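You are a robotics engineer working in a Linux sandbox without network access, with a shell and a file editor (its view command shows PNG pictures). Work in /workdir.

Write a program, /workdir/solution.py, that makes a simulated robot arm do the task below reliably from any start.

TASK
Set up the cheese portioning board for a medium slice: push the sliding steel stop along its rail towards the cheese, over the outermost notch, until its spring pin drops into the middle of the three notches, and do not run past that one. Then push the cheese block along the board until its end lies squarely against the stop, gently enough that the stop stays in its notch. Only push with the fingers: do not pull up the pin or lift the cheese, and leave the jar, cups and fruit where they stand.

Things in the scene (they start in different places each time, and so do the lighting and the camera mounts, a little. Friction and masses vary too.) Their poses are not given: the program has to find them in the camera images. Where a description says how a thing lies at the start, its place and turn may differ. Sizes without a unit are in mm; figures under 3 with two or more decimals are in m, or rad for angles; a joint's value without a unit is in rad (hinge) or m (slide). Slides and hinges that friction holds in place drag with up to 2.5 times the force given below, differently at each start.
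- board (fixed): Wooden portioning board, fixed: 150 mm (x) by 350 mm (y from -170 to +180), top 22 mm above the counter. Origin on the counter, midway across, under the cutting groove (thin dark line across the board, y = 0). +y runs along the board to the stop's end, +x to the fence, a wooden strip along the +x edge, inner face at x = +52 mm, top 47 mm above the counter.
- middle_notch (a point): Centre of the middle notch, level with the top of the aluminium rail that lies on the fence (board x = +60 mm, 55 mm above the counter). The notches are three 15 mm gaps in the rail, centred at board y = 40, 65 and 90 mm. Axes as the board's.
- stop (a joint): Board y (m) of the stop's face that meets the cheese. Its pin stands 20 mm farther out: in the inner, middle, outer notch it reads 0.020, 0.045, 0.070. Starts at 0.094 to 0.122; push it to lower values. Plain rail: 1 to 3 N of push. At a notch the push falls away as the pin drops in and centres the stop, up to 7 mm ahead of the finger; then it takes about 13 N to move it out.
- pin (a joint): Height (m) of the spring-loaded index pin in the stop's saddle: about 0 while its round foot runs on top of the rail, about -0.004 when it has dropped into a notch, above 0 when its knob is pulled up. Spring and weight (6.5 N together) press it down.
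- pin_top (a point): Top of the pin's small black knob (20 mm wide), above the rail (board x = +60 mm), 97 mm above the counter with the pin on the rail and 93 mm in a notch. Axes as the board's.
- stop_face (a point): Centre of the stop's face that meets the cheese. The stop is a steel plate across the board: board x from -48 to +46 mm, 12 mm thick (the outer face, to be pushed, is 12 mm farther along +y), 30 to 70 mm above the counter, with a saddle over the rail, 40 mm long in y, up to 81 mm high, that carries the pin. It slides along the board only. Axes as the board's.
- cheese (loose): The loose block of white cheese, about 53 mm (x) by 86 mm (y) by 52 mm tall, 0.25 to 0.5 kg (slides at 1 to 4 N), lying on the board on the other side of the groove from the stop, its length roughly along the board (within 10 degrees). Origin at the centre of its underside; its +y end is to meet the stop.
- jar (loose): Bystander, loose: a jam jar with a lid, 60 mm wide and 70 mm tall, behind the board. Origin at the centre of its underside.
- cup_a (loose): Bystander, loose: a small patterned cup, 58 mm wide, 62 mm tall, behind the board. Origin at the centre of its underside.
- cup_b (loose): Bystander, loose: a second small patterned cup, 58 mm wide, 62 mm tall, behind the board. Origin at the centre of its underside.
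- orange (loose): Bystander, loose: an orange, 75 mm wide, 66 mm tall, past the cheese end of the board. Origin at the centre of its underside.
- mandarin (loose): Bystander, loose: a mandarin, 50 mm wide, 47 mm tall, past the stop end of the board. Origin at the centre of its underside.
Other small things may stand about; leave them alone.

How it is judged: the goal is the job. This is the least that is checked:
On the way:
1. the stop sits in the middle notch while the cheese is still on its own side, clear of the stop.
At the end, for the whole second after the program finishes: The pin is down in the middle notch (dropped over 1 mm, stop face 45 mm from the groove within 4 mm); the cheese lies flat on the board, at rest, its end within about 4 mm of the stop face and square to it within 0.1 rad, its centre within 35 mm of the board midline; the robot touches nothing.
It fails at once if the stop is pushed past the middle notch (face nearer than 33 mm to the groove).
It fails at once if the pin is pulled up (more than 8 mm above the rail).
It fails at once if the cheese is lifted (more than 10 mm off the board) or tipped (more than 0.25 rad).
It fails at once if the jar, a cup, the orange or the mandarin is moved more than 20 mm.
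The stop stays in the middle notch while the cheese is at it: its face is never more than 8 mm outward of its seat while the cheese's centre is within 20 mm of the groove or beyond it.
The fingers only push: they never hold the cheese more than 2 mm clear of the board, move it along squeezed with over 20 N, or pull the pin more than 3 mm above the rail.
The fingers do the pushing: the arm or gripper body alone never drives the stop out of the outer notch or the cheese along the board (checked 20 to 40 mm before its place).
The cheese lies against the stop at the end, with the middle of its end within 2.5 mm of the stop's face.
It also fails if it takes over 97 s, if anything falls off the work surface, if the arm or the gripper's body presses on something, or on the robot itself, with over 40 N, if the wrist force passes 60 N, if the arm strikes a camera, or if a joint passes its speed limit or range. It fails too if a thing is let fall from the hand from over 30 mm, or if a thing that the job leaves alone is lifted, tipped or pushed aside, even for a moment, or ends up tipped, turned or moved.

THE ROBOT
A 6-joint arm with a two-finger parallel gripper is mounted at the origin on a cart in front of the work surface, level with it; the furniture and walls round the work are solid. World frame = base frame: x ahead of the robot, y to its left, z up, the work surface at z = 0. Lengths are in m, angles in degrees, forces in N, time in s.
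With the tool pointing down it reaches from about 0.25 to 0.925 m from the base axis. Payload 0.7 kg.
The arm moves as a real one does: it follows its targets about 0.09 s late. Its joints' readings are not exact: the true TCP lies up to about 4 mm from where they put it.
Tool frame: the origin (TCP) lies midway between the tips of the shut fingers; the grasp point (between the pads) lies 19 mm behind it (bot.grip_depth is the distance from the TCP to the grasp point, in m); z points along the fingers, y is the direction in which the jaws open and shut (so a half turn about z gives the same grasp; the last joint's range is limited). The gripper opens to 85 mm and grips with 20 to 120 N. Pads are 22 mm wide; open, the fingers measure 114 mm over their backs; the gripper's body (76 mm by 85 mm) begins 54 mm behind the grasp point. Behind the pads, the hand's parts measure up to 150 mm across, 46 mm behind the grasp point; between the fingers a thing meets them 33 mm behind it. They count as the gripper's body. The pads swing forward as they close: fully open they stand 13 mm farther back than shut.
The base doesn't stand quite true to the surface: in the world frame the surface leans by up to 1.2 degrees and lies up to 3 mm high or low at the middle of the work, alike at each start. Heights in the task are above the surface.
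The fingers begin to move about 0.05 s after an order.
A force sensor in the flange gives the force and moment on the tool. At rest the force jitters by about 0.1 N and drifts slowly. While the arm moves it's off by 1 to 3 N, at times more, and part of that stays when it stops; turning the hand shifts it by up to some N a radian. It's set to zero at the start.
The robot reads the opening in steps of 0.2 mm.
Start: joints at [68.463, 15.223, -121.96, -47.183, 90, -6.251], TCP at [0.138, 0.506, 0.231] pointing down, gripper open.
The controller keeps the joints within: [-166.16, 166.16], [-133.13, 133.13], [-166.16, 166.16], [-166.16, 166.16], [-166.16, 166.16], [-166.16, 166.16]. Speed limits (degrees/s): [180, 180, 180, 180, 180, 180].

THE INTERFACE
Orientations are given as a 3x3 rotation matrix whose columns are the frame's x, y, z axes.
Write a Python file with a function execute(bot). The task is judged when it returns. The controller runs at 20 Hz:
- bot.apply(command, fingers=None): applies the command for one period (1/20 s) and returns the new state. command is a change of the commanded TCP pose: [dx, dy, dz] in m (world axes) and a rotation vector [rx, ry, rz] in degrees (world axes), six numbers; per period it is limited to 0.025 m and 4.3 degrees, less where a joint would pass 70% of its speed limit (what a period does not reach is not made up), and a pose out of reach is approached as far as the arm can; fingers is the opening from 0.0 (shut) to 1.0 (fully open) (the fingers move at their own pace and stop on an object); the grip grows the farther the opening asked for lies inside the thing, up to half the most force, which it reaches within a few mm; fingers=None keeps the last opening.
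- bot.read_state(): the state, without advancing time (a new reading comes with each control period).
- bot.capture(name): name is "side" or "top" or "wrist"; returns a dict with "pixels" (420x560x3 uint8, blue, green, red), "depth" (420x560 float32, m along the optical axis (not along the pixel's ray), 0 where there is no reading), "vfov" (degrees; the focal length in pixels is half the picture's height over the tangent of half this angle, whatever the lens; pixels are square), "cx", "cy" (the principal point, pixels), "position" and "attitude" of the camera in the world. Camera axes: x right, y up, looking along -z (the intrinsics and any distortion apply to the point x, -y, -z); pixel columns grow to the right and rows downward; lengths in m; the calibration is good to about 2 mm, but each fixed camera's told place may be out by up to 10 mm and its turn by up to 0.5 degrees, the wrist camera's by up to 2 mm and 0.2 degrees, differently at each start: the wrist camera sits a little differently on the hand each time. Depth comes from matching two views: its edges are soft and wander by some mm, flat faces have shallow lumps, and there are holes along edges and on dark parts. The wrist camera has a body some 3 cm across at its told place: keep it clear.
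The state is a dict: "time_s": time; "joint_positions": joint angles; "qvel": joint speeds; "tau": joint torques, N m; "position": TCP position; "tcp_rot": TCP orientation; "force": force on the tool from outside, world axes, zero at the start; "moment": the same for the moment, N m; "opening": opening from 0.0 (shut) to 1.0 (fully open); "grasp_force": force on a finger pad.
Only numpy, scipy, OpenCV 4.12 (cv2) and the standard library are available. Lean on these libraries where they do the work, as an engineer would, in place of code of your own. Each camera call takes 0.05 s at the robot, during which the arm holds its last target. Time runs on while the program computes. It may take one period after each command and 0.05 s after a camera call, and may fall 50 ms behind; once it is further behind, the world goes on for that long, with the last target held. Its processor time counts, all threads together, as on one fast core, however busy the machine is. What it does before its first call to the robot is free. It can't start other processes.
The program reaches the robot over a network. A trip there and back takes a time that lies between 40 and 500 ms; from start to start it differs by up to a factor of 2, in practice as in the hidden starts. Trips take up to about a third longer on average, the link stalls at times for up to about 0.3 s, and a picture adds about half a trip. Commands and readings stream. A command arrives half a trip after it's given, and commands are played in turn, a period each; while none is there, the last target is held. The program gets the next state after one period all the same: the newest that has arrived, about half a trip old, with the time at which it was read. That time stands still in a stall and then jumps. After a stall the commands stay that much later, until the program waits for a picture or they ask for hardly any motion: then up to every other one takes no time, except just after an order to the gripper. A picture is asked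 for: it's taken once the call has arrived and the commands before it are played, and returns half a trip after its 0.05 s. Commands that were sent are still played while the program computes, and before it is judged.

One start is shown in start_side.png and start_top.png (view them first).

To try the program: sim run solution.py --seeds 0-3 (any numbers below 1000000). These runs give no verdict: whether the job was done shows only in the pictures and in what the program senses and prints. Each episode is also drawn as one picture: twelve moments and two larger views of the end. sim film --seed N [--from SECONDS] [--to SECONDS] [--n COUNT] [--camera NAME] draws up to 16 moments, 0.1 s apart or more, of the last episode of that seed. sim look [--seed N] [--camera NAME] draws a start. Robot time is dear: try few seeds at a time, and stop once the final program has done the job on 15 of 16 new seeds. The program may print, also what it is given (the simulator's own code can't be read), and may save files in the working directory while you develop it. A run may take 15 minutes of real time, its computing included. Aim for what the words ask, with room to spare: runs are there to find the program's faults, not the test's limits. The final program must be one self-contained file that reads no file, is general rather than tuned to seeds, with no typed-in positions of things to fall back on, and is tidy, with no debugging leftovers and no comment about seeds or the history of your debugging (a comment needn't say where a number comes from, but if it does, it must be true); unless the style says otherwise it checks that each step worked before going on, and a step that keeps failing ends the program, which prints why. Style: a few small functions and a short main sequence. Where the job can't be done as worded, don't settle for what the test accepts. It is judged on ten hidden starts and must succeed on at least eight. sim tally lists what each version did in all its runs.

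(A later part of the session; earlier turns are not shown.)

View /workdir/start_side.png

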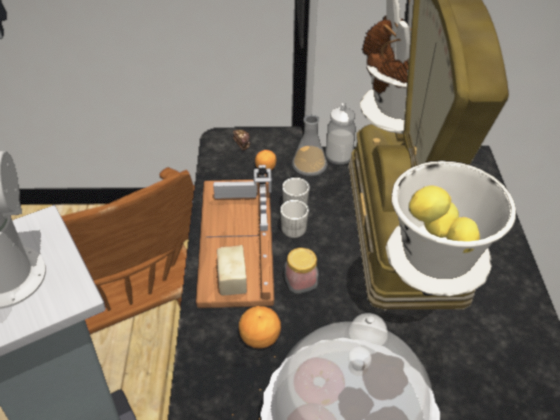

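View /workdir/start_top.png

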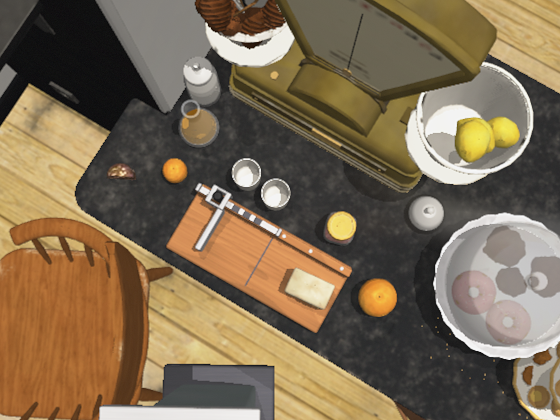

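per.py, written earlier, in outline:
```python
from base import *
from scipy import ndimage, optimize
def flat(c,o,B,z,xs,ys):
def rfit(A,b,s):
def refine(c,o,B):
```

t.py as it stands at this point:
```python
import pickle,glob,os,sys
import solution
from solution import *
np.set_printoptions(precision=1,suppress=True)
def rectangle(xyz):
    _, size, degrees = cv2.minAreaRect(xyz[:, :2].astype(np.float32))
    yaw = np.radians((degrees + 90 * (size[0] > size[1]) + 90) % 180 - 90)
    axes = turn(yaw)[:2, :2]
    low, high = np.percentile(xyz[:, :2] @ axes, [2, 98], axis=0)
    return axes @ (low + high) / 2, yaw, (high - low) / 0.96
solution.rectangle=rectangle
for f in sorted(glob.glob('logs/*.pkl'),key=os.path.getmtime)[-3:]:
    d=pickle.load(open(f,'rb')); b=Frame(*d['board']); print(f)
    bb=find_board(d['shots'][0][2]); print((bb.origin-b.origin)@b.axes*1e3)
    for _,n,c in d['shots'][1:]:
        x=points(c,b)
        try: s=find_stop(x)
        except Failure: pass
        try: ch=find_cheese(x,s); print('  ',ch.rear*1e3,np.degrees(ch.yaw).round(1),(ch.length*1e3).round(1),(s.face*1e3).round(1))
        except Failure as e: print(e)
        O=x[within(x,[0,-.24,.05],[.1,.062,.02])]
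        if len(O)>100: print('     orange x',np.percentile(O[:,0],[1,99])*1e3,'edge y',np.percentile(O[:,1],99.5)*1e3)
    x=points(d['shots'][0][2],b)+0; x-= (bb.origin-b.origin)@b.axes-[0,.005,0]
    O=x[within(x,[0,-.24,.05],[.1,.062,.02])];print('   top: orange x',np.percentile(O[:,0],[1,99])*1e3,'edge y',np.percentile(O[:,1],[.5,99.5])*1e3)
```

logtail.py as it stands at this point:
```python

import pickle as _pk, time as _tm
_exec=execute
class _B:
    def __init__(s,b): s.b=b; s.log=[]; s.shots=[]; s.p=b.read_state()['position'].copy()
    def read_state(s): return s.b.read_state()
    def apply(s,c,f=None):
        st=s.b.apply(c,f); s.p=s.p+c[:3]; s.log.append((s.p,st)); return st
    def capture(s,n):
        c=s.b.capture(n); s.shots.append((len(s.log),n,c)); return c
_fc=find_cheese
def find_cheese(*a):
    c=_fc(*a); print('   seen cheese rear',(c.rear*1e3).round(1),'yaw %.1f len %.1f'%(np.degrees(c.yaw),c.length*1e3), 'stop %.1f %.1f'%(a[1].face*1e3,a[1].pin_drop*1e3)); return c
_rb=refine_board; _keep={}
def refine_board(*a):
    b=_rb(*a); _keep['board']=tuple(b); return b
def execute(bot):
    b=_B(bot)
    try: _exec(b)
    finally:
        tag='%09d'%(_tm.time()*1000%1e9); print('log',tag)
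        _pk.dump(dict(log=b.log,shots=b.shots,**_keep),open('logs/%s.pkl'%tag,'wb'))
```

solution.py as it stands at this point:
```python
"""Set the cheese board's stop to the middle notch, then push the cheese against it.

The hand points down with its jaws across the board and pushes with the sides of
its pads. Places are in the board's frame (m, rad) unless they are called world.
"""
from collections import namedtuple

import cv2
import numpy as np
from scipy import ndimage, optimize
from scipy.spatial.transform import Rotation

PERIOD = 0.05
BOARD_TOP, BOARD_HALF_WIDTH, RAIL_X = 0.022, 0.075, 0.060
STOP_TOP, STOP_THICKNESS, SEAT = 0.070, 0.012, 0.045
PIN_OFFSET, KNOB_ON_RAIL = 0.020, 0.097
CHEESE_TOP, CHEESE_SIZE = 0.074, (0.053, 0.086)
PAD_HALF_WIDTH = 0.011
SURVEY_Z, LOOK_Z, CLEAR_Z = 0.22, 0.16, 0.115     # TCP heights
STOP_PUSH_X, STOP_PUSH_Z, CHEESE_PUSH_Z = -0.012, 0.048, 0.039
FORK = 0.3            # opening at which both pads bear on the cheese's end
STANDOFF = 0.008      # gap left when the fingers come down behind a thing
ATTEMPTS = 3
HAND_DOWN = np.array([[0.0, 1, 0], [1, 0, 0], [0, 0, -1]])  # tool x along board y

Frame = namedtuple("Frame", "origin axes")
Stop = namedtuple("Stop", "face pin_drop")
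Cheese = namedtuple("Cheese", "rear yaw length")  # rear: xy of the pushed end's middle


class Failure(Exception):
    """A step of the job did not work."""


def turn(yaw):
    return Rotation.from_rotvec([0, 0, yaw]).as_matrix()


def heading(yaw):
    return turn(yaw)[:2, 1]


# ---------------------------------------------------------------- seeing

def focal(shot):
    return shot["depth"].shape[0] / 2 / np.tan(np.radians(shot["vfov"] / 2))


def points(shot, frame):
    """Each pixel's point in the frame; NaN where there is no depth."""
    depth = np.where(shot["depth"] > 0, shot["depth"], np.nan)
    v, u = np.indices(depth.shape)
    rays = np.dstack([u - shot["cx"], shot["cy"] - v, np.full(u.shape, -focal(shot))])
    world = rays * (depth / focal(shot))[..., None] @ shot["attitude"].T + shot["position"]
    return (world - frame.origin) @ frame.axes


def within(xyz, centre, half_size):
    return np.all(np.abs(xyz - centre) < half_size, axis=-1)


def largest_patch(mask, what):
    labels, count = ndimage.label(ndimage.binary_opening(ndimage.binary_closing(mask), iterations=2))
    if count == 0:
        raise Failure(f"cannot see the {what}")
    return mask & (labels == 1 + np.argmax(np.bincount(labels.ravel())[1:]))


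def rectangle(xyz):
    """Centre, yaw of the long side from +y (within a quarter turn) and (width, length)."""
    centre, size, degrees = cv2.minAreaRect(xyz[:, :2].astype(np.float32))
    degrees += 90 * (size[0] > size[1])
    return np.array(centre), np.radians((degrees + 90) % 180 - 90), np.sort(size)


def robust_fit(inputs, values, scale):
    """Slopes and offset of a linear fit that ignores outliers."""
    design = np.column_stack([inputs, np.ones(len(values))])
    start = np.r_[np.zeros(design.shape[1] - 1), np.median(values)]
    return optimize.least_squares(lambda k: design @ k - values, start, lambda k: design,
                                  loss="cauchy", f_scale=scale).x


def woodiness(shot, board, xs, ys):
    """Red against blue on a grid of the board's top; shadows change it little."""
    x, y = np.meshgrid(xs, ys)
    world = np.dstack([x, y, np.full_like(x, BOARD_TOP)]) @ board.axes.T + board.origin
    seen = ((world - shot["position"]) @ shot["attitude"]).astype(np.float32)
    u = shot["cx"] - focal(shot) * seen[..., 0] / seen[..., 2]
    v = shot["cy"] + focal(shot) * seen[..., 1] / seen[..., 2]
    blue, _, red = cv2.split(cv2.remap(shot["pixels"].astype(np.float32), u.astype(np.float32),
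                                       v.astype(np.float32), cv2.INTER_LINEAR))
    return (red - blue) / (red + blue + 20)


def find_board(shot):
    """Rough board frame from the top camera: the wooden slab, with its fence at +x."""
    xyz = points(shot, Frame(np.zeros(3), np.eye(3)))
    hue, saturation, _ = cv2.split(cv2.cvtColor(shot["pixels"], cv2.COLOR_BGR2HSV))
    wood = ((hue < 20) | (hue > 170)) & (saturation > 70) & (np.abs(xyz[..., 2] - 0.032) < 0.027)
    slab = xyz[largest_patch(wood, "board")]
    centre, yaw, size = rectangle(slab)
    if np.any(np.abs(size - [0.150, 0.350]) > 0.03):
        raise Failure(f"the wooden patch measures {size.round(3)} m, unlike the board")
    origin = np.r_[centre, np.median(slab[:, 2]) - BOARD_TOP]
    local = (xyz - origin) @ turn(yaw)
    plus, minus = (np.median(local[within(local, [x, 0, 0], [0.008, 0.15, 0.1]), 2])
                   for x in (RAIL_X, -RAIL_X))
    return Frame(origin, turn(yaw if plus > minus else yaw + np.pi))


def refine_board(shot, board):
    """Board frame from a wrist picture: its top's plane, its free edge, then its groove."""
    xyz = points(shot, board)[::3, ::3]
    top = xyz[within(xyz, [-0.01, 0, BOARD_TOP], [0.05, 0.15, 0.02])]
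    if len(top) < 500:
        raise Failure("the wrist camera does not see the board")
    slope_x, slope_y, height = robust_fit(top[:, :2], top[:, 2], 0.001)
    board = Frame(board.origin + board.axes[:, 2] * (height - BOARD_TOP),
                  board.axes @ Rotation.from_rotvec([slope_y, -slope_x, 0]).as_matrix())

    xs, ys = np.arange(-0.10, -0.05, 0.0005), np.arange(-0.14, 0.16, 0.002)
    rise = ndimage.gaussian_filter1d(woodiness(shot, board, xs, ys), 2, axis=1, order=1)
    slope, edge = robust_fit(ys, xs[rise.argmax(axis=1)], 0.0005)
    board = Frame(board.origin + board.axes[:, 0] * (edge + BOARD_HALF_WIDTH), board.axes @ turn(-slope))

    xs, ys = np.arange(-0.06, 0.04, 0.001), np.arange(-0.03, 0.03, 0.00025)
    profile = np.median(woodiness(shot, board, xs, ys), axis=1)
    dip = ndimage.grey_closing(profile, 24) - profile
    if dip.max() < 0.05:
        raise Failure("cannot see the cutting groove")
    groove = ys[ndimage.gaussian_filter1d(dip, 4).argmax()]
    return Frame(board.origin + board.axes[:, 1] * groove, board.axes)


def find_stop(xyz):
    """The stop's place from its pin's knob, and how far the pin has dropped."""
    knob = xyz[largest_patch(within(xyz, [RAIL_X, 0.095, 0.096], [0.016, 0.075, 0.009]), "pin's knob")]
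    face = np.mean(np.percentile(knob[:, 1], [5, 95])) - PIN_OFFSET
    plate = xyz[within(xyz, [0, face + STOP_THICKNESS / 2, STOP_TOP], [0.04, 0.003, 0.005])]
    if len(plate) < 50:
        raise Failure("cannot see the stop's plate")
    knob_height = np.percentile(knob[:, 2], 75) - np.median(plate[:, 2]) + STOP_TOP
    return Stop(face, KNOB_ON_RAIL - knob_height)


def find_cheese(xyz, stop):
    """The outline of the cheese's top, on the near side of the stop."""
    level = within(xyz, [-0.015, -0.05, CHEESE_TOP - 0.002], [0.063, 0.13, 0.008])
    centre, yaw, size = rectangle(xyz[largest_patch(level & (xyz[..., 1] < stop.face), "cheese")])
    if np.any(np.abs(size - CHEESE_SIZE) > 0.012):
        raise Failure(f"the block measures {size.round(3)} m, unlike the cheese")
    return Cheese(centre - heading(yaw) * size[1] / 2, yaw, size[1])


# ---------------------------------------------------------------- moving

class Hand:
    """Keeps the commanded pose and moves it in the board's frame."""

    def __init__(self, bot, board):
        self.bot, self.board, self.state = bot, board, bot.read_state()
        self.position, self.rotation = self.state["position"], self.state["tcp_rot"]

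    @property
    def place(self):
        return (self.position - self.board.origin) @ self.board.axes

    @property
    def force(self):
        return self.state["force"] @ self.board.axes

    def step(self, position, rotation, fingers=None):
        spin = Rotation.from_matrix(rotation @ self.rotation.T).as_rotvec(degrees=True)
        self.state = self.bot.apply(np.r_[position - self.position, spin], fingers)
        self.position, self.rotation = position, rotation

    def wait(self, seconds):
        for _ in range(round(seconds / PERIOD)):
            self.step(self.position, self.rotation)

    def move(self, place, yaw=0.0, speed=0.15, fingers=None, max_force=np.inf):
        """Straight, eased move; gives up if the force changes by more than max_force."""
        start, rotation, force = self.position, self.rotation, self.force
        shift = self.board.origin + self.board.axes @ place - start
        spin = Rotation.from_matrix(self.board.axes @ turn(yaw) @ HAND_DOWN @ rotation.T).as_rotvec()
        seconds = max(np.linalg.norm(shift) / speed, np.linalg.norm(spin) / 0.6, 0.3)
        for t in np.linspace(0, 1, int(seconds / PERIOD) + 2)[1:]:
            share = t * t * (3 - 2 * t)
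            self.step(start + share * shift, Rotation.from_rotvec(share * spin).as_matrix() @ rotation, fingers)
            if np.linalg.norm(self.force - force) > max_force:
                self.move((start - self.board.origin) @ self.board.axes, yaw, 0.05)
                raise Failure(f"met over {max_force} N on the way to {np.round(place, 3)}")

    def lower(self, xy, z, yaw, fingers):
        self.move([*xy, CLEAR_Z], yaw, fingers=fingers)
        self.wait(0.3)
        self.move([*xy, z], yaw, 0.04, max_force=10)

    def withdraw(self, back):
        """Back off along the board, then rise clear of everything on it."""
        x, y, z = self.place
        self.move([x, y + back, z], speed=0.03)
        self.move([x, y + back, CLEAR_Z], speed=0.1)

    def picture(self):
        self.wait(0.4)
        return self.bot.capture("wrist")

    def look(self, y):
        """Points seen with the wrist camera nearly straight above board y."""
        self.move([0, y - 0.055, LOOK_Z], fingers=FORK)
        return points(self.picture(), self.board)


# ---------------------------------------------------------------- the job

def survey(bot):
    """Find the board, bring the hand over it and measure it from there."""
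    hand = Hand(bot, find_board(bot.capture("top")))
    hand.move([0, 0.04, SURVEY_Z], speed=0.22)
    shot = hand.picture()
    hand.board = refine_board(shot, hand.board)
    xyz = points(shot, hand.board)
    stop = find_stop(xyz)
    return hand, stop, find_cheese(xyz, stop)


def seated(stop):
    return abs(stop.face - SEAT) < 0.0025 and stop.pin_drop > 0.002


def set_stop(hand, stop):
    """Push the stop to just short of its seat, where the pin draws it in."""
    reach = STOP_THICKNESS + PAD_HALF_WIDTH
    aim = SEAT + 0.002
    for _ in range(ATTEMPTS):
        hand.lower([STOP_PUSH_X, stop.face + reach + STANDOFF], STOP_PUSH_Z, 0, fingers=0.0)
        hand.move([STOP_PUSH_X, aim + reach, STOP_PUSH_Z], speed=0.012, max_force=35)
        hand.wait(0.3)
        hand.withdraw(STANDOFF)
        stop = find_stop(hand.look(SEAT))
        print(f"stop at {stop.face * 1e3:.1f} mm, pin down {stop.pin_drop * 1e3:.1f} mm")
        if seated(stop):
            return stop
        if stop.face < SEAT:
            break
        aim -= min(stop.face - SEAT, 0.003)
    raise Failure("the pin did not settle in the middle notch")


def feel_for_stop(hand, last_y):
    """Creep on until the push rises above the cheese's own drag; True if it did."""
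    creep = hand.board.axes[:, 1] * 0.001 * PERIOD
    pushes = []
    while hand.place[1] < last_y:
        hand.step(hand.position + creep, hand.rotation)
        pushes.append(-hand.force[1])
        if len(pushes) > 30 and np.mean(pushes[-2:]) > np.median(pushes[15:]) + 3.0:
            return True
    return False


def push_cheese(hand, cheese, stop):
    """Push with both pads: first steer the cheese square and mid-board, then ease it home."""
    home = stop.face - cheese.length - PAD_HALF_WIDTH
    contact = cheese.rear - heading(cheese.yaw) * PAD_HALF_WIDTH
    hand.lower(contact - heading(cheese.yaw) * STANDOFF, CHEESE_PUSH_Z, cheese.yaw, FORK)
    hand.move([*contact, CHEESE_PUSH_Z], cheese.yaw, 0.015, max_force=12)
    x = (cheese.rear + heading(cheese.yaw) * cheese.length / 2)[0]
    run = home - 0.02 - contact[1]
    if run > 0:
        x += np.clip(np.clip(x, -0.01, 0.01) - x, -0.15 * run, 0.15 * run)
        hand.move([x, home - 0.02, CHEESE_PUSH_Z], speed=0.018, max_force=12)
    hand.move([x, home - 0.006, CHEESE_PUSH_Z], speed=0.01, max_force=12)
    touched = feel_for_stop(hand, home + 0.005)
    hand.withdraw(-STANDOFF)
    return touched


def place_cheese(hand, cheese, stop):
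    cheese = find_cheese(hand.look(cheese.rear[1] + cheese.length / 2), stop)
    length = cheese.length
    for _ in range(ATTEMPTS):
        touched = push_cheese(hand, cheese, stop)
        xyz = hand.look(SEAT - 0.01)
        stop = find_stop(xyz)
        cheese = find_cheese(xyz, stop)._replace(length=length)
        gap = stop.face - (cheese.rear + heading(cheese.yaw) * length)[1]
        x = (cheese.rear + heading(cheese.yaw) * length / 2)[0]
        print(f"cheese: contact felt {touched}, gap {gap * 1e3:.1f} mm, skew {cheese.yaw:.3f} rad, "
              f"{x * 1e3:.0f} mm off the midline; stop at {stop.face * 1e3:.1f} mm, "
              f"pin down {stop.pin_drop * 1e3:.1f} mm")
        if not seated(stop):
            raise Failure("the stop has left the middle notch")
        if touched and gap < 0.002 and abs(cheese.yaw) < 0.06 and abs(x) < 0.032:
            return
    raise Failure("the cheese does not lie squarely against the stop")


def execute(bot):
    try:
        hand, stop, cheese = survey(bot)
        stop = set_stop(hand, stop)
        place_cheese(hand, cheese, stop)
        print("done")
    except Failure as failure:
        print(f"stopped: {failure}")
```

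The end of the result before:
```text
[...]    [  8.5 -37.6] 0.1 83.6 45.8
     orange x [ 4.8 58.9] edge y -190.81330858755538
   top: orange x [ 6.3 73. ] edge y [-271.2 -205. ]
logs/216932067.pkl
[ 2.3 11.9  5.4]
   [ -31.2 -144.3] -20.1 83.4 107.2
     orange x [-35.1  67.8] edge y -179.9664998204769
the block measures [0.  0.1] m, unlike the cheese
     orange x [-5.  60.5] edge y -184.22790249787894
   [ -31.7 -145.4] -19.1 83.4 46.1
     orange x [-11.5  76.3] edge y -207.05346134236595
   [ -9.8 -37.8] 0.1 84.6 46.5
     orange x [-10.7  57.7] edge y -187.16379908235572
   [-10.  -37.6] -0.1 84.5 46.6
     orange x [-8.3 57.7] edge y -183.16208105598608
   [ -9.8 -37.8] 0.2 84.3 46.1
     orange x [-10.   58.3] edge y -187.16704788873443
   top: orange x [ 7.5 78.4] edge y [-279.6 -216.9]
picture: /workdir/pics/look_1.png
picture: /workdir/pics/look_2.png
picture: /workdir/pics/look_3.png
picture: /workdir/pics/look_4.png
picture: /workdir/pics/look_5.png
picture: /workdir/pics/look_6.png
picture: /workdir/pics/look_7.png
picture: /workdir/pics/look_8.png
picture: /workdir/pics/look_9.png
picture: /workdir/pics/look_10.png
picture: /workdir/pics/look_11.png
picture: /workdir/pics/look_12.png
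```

```bash
cd /workdir; python3 -c "
import cv2,numpy as np
ims=[cv2.imread('pics/look_%d.png'%i) for i in range(1,13)]; print(ims[0].shape)
ims=[cv2.resize(i[120:360,130:450],None,fx=1.4,fy=1.4) for i in ims]
cv2.imwrite('a.png',np.vstack([np.hstack(ims[k:k+4]) for k in(0,4,8)]))"
```

View /workdir/a.png

```text
(420, 560, 3)
```

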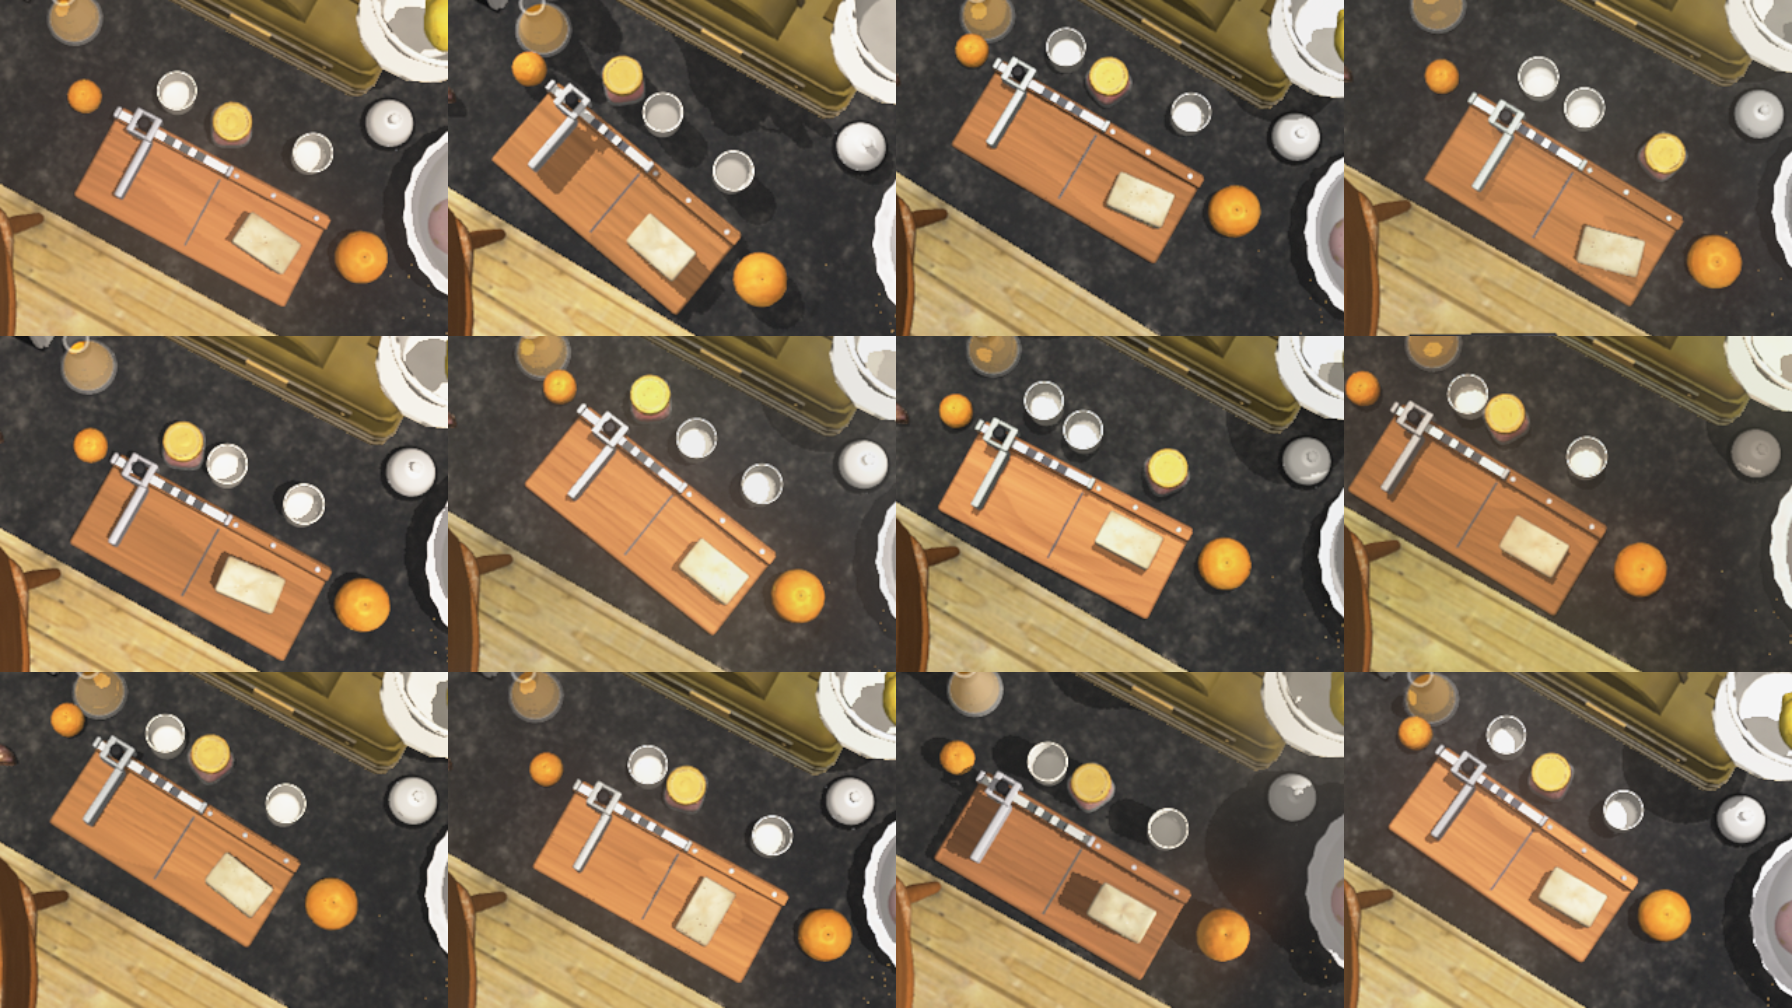

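```bash
cd /workdir; mkdir -p looks; time (for s in $(seq 22 101); do p=$(sim look --seed $s --camera top | sed 's/picture: //'); mv $p looks/$s.png; done); python3 -c "
import cv2,numpy as np
for j,r in enumerate((range(22,62),range(62,102))):
  ims=[]
  for s in r:
    i=cv2.imread('looks/%d.png'%s)[150:350,165:415].copy(); cv2.putText(i,str(s),(3,190),0,.6,(0,0,255),2); ims.append(i)
  cv2.imwrite('ab'[j]+'.png',np.vstack([np.hstack(ims[k:k+8]) for k in range(0,40,8)]))"
```

View /workdir/a.png

View /workdir/b.png

```text

real	11m8.352s
user	0m5.969s
sys	0m2.638s
```

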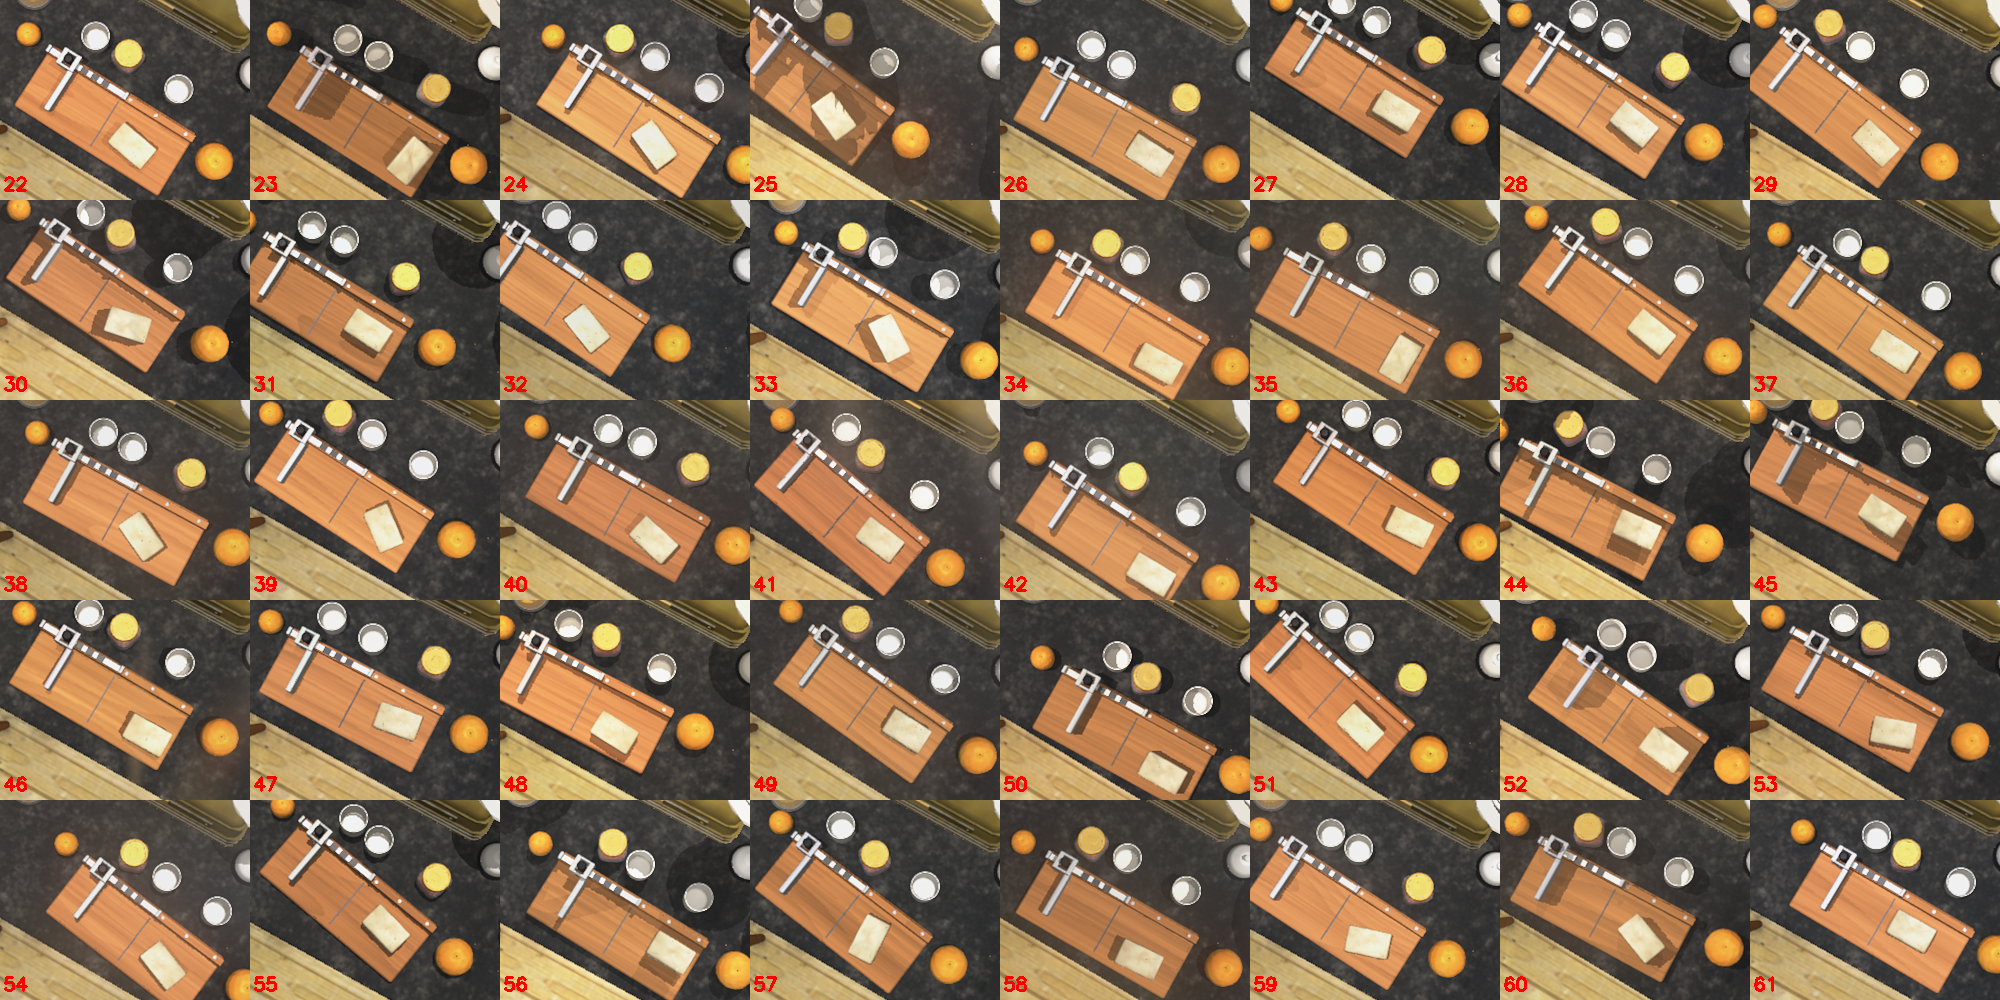

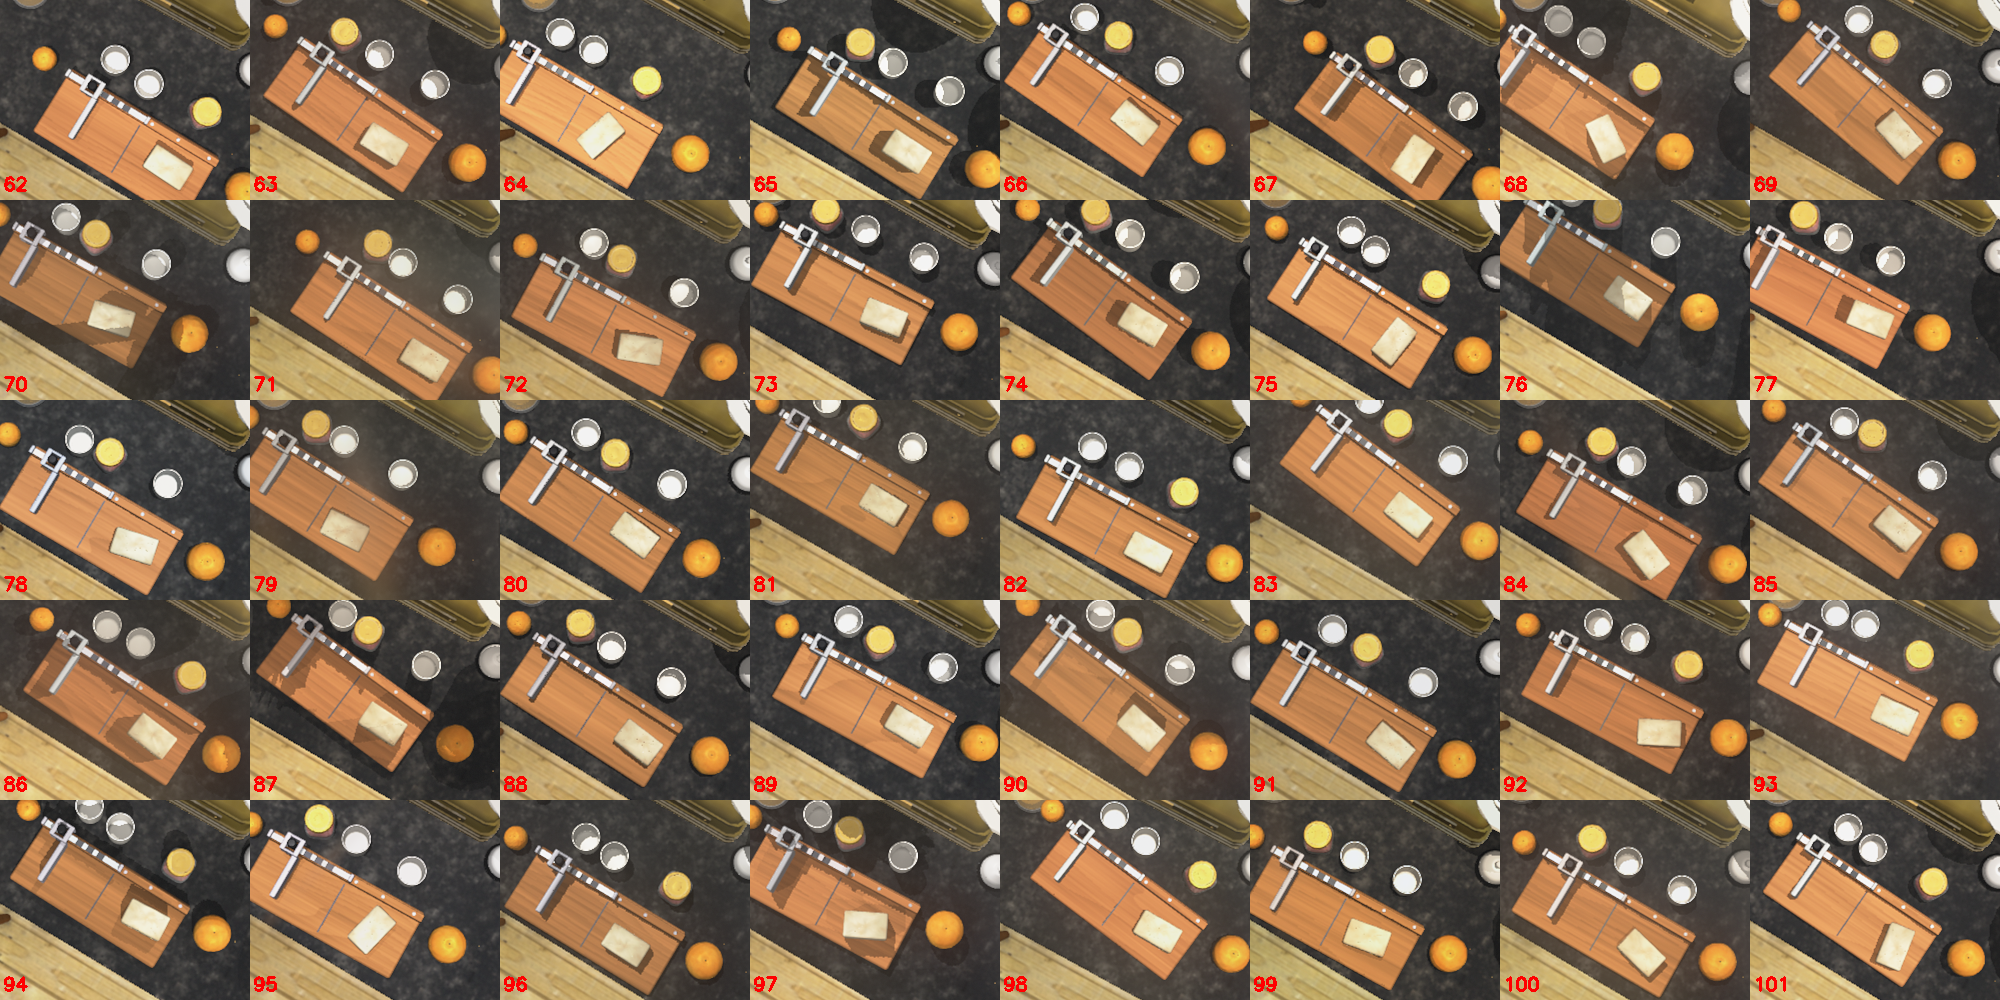

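```bash
cd /workdir; python3 - <<'E'
s=open('solution.py').read()
s=s.replace('''    centre, size, degrees = cv2.minAreaRect(xyz[:, :2].astype(np.float32))
    degrees += 90 * (size[0] > size[1])
    return np.array(centre), np.radians((degrees + 90) % 180 - 90), np.sort(size)
''','''    _, size, degrees = cv2.minAreaRect(xyz[:, :2].astype(np.float32))
    yaw = np.radians((degrees + 90 * (size[0] > size[1]) + 90) % 180 - 90)
    axes = turn(yaw)[:2, :2]
    low, high = np.percentile(xyz[:, :2] @ axes, [2, 98], axis=0)
    return axes @ (low + high) / 2, yaw, (high - low) / 0.96
''').replace("hue < 20","hue < 24")
open('solution.py','w').write(s)
open('e2.py','w').write(s+'''
def execute(bot):
    hand, stop, cheese = survey(bot)
    find_cheese(hand.look((cheese.rear + heading(cheese.yaw)*cheese.length / 2)[1]), stop)
'''+open('logtail.py').read())
E
sim run e2.py --seeds 19,23,35,57,64,67,75,95,101 | grep -v -e peaks -e drawn -e printed
```

```text
seed 19: ran (7.98 s)
       seen cheese rear [ 30.2 -74.1] yaw 87.5 len 82.5 stop 109.3 0.3
       seen cheese rear [ 30.2 -74.6] yaw 88.9 len 82.9 stop 109.3 0.3
    log 218019946
seed 23: ran (8.24 s)
       seen cheese rear [  26.6 -128.5] yaw 82.1 len 82.8 stop 113.8 0.1
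       seen cheese rear [  26.  -128.3] yaw 82.6 len 83.1 stop 113.8 0.1
    log 218021145
seed 35: ran (7.99 s)
       seen cheese rear [  20.6 -123.6] yaw 88.0 len 81.8 stop 96.1 0.7
       seen cheese rear [  20.  -125.6] yaw 88.0 len 82.7 stop 96.1 0.7
    log 218018275
seed 57: ran (7.83 s)
       seen cheese rear [-55.4 -77.2] yaw -80.8 len 82.3 stop 115.8 0.3
       seen cheese rear [-56.2 -79. ] yaw -80.5 len 83.2 stop 115.8 0.3
    log 218017060
seed 64: ran (7.59 s)
       seen cheese rear [ 29.8 -83.5] yaw 71.4 len 83.7 stop 114.4 0.3
       seen cheese rear [ 28.8 -83.7] yaw 70.6 len 83.6 stop 114.4 0.3
    log 218061978
seed 67: ran (8.12 s)
       seen cheese rear [-53.  -77.6] yaw -88.1 len 82.4 stop 112.9 0.3
       seen cheese rear [-54.3 -78.2] yaw -87.8 len 82.8 stop 112.9 0.3
    log 218068066
seed 75: ran (7.71 s)
       seen cheese rear [ 27.9 -94.2] yaw 81.1 len 83.0 stop 119.6 0.6
       seen cheese rear [ 27.7 -94.1] yaw 83.0 len 83.1 stop 119.6 0.6
    log 218068066
seed 95: ran (7.56 s)
       seen cheese rear [  30.9 -100.9] yaw 76.1 len 82.6 stop 102.2 0.1
       seen cheese rear [  30.4 -101.2] yaw 75.7 len 83.2 stop 102.2 0.1
    log 218060322
seed 101: ran (8.39 s)
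       seen cheese rear [ -56.9 -117.5] yaw -78.2 len 83.0 stop 110.5 0.2
       seen cheese rear [ -58.8 -117.3] yaw -78.9 len 83.3 stop 110.5 0.2
    log 218097752
9 run
```

```bash
cd /workdir; sed -i "s/tag='%09d'%(_tm.time()\*1000%1e9)/tag='%012d'%(_tm.time()*1e6%1e12)+'_%d'%(abs(b.shots[0][2]['position'][0])*1e5)/" logtail.py; cat > t.py <<'E'
import pickle,glob,os,sys
from solution import *
from per import flat
from scipy.interpolate import griddata
ims=[]
for f in sorted(glob.glob('logs/*.pkl'),key=os.path.getmtime):
    try: d=pickle.load(open(f,'rb'))
    except Exception as e: print(f,e); continue
    b=Frame(*d['board']); c=d['shots'][-1][2]
    x=points(c,b); s=find_stop(points(d['shots'][1][2],b)); 
    if len(d['shots'])>3: c=d['shots'][3][2]; x=points(c,b)
    ch=find_cheese(x,s); ctr=ch.rear+heading(ch.yaw)*ch.length/2
    yaw=ch.yaw if ch.yaw>-.8 else ch.yaw+np.pi
    fr=Frame(b.origin+b.axes@np.r_[ctr,0],b.axes@turn(yaw))
    xs=np.arange(-.033,.033,.00025); ys=np.arange(.05,-.05,-.00025)
    im=flat(c,*fr,.072,xs,ys); cv2.putText(im,'%s %.0f'%(f[-9:-4],np.degrees(yaw)),(0,15),0,.5,(255,0,0))
    z=cv2.GaussianBlur(np.nan_to_num(cv2.medianBlur(np.nan_to_num(x[...,2]).astype('f4'),3)),(0,0),1); z=cv2.applyColorMap(np.clip((z-.068)/.006*255,0,255).astype(np.uint8),cv2.COLORMAP_TURBO)
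    ims.append(np.vstack([im,flat(dict(c,pixels=z),*fr,.072,xs,ys)]))
while len(ims)%6: ims.append(ims[0]*0)
cv2.imwrite('a.png',np.vstack([np.hstack(ims[k:k+6]) for k in range(0,len(ims),6)]))
E
python3 t.py
```

View /workdir/a.png

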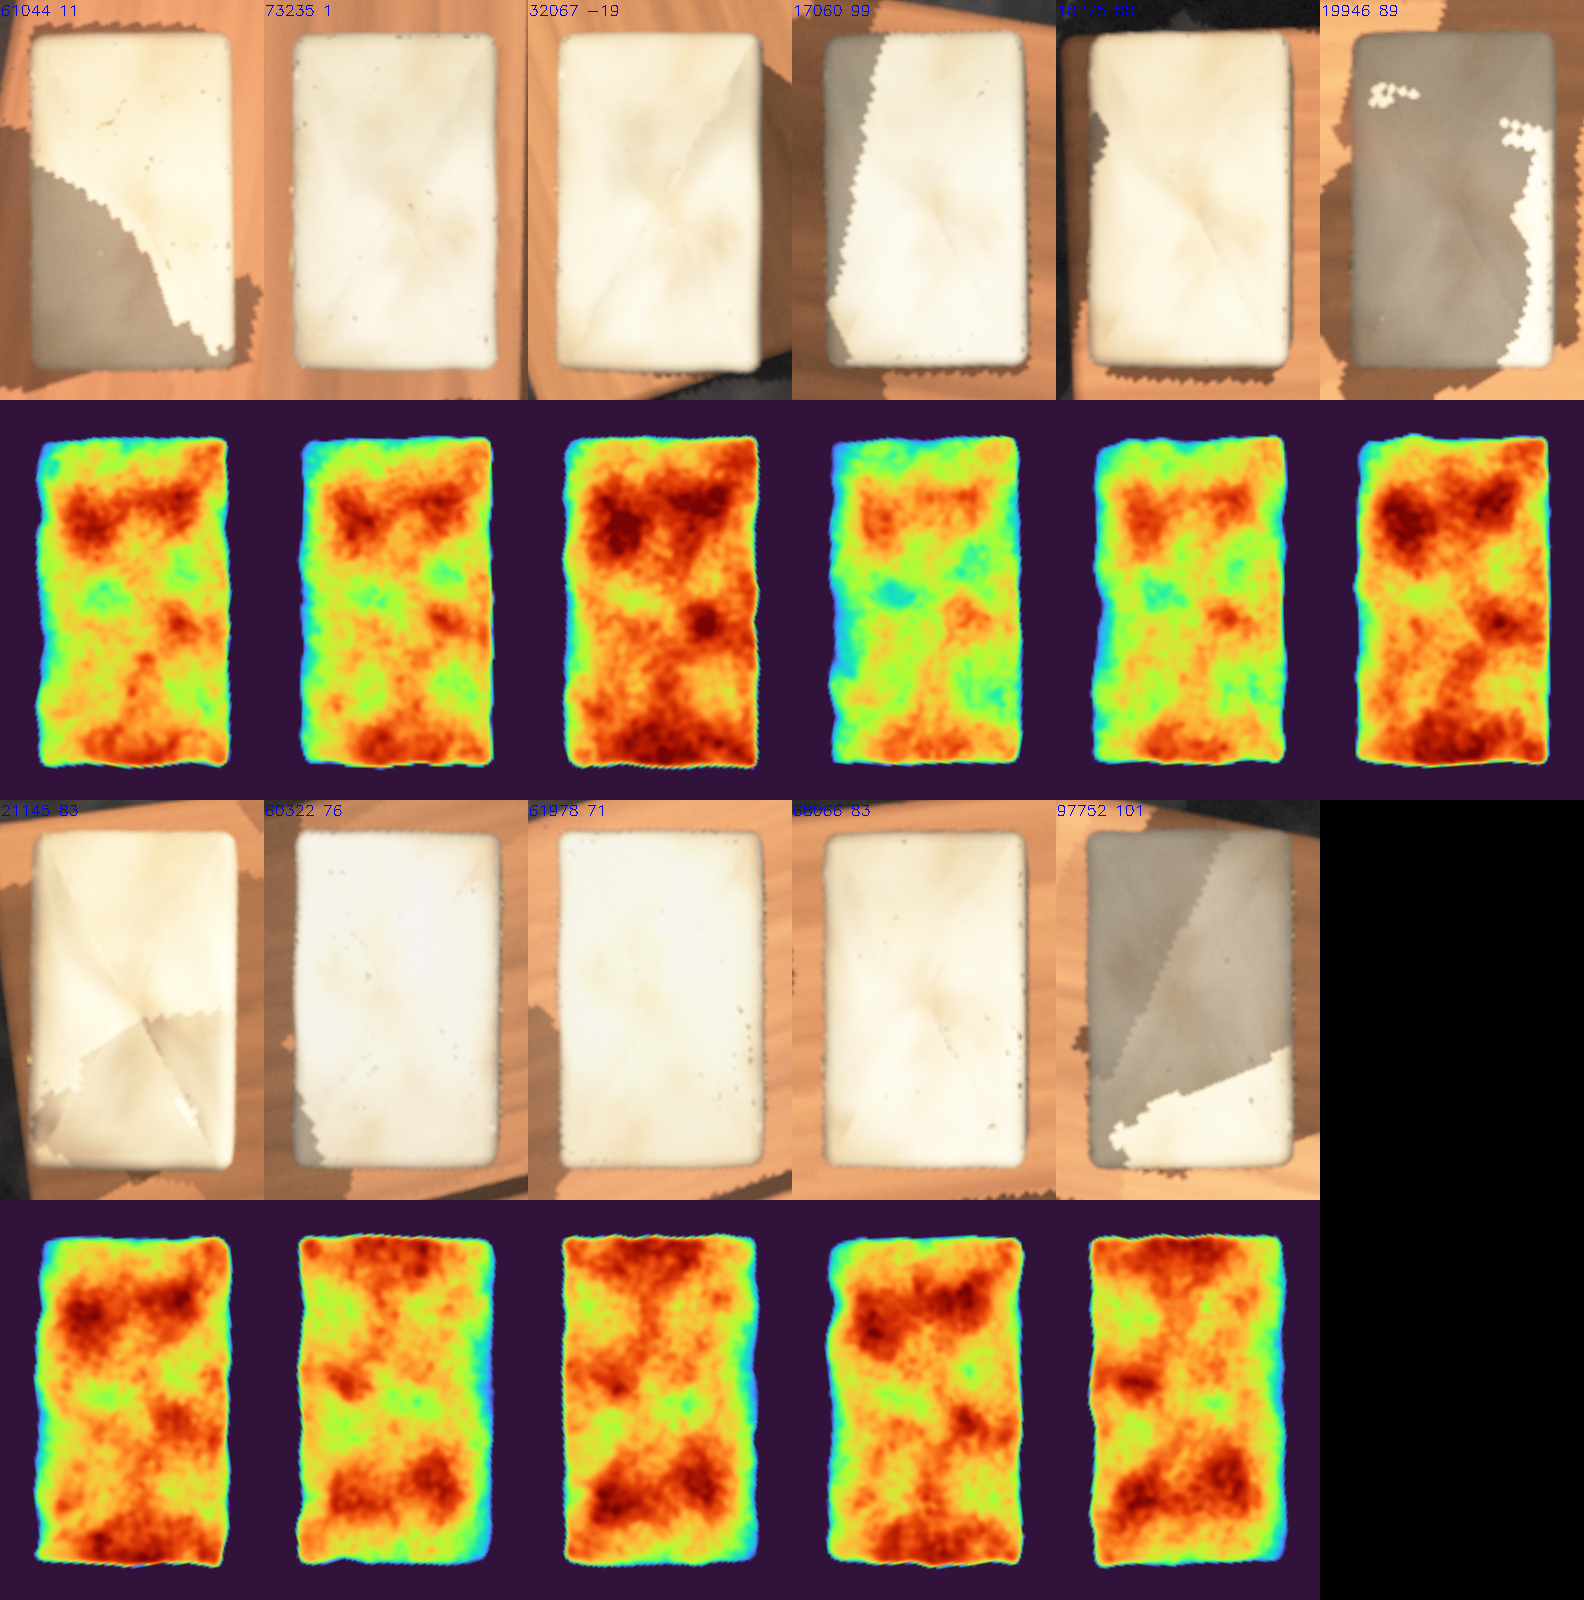

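```bash
cd /workdir; cat > t.py <<'E'
import pickle,glob,os,sys
from solution import *
np.set_printoptions(precision=1,suppress=True)
for f in sorted(glob.glob('logs/*.pkl'),key=os.path.getmtime):
    d=pickle.load(open(f,'rb')); b=Frame(*d['board']); s=find_stop(points(d['shots'][1][2],b)); out=[]
    for _,n,c in d['shots'][1:]:
        x=points(c,b)
        try: ch=find_cheese(x,s if len(out)<3 else Stop(.045,0))
        except Failure: out.append(np.nan); continue
        ctr=ch.rear+heading(ch.yaw)*ch.length/2
        L=(x-[*ctr,.072])@turn(ch.yaw)
        h=[np.median(L[within(L,[0,y,0],[.014,.004,.006]),2]) for y in(.023,.035,-.023,-.035)]
        out.append((h[0]-h[1]-h[2]+h[3])*1e3)
    print(f,'%.0f'%np.degrees(ch.yaw),np.array(out))
R=[]
for s in range(22,102):
    im=cv2.imread('looks/%d.png'%s); hsv=cv2.cvtColor(im,cv2.COLOR_BGR2HSV)
    m=ndimage.binary_opening((hsv[...,0]<24)&(hsv[...,1]>110)&(hsv[...,2]>60),iterations=2); lab,n=ndimage.label(m)
    def comp(p):
        best=None
        for k in range(1,n+1):
            yy,xx=np.nonzero(lab==k)
            if len(xx)>600:
                dd=np.hypot(xx.mean()-p[0],yy.mean()-p[1])
                if best is None or dd<best[0]: best=(dd,np.c_[xx,yy].astype('f4'))
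        return best[1]
    B=comp((270,260)); O=comp((385,300))
    c,sz,a=cv2.minAreaRect(B); a=np.radians(a+(90 if sz[0]<sz[1] else 0)); u=np.array([np.cos(a),np.sin(a)]); u*=np.sign(u[0])
    ch=ndimage.binary_opening((hsv[...,1]<100)&(hsv[...,1]>12)&(hsv[...,2]>120),iterations=4); hull=np.zeros(m.shape,'u1'); cv2.fillConvexPoly(hull,cv2.convexHull(B.astype('i4')),1)
    yy,xx=np.nonzero(ch&(hull>0)); end=np.percentile(B@u,99.8)
    R.append((s,max(sz)*2.03,((O@u).min()-end)*2.03,((np.c_[xx,yy]@u).max()-end)*2.03 if len(xx) else np.nan))
R=np.array(R); print('orange gap',R[np.argsort(R[:,2])][:10]); print('cheese rear',R[np.argsort(-R[:,3])][:10]); print(np.sort(R[:,2]-R[:,3])[:10])
E
python3 t.py
```

```text
logs/216861044.pkl -0 [2.8 2.6 2.5 2.7]
logs/216873235.pkl 0 [2.5 2.7 2.8 2.3]
logs/216932067.pkl 0 [2.6 nan 2.5 2.7 2.6 2.5]
logs/218017060.pkl -81 [-2.7 -2.6]
logs/218018275.pkl 88 [2.4 2.6]
logs/218019946.pkl 89 [2.4 2.6]
logs/218021145.pkl 83 [2.6 2.5]
logs/218060322.pkl 76 [-2.3 -2.5]
logs/218061978.pkl 71 [-2.7 -2.5]
logs/218068066.pkl 83 [2.5 2.5]
logs/218097752.pkl -79 [2.7 2.4]
orange gap [[ 48.  345.3  18.1 -44.1]
 [ 28.  351.4  18.9 -32.4]
 [ 41.  349.6  19.  -35.3]
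 [ 86.  351.3  19.1 -32.7]
 [ 57.  348.2  20.  -67. ]
 [ 93.  342.6  20.2 -18.8]
 [ 22.  346.9  20.5 -51.7]
 [ 96.  345.4  21.1 -48. ]
 [ 69.  345.2  21.3 -17.4]
 [ 51.  350.5  21.5 -35. ]]
cheese rear [[ 56.  348.4  37.3  -8.2]
 [ 46.  351.   35.7  -8.3]
 [ 23.  349.1  23.7 -10.8]
 [ 92.  346.7  30.2 -12.8]
 [ 88.  350.4  38.7 -13. ]
 [ 29.  347.   26.1 -13.7]
 [ 85.  348.4  29.8 -14.3]
 [ 44.  348.7  36.7 -14.5]
 [ 35.  351.6  30.6 -14.5]
 [ 52.  350.7  33.3 -14.6]]
[34.5 38.7 39.  39.8 41.2 41.7 42.1 42.2 43.  44.1]
```

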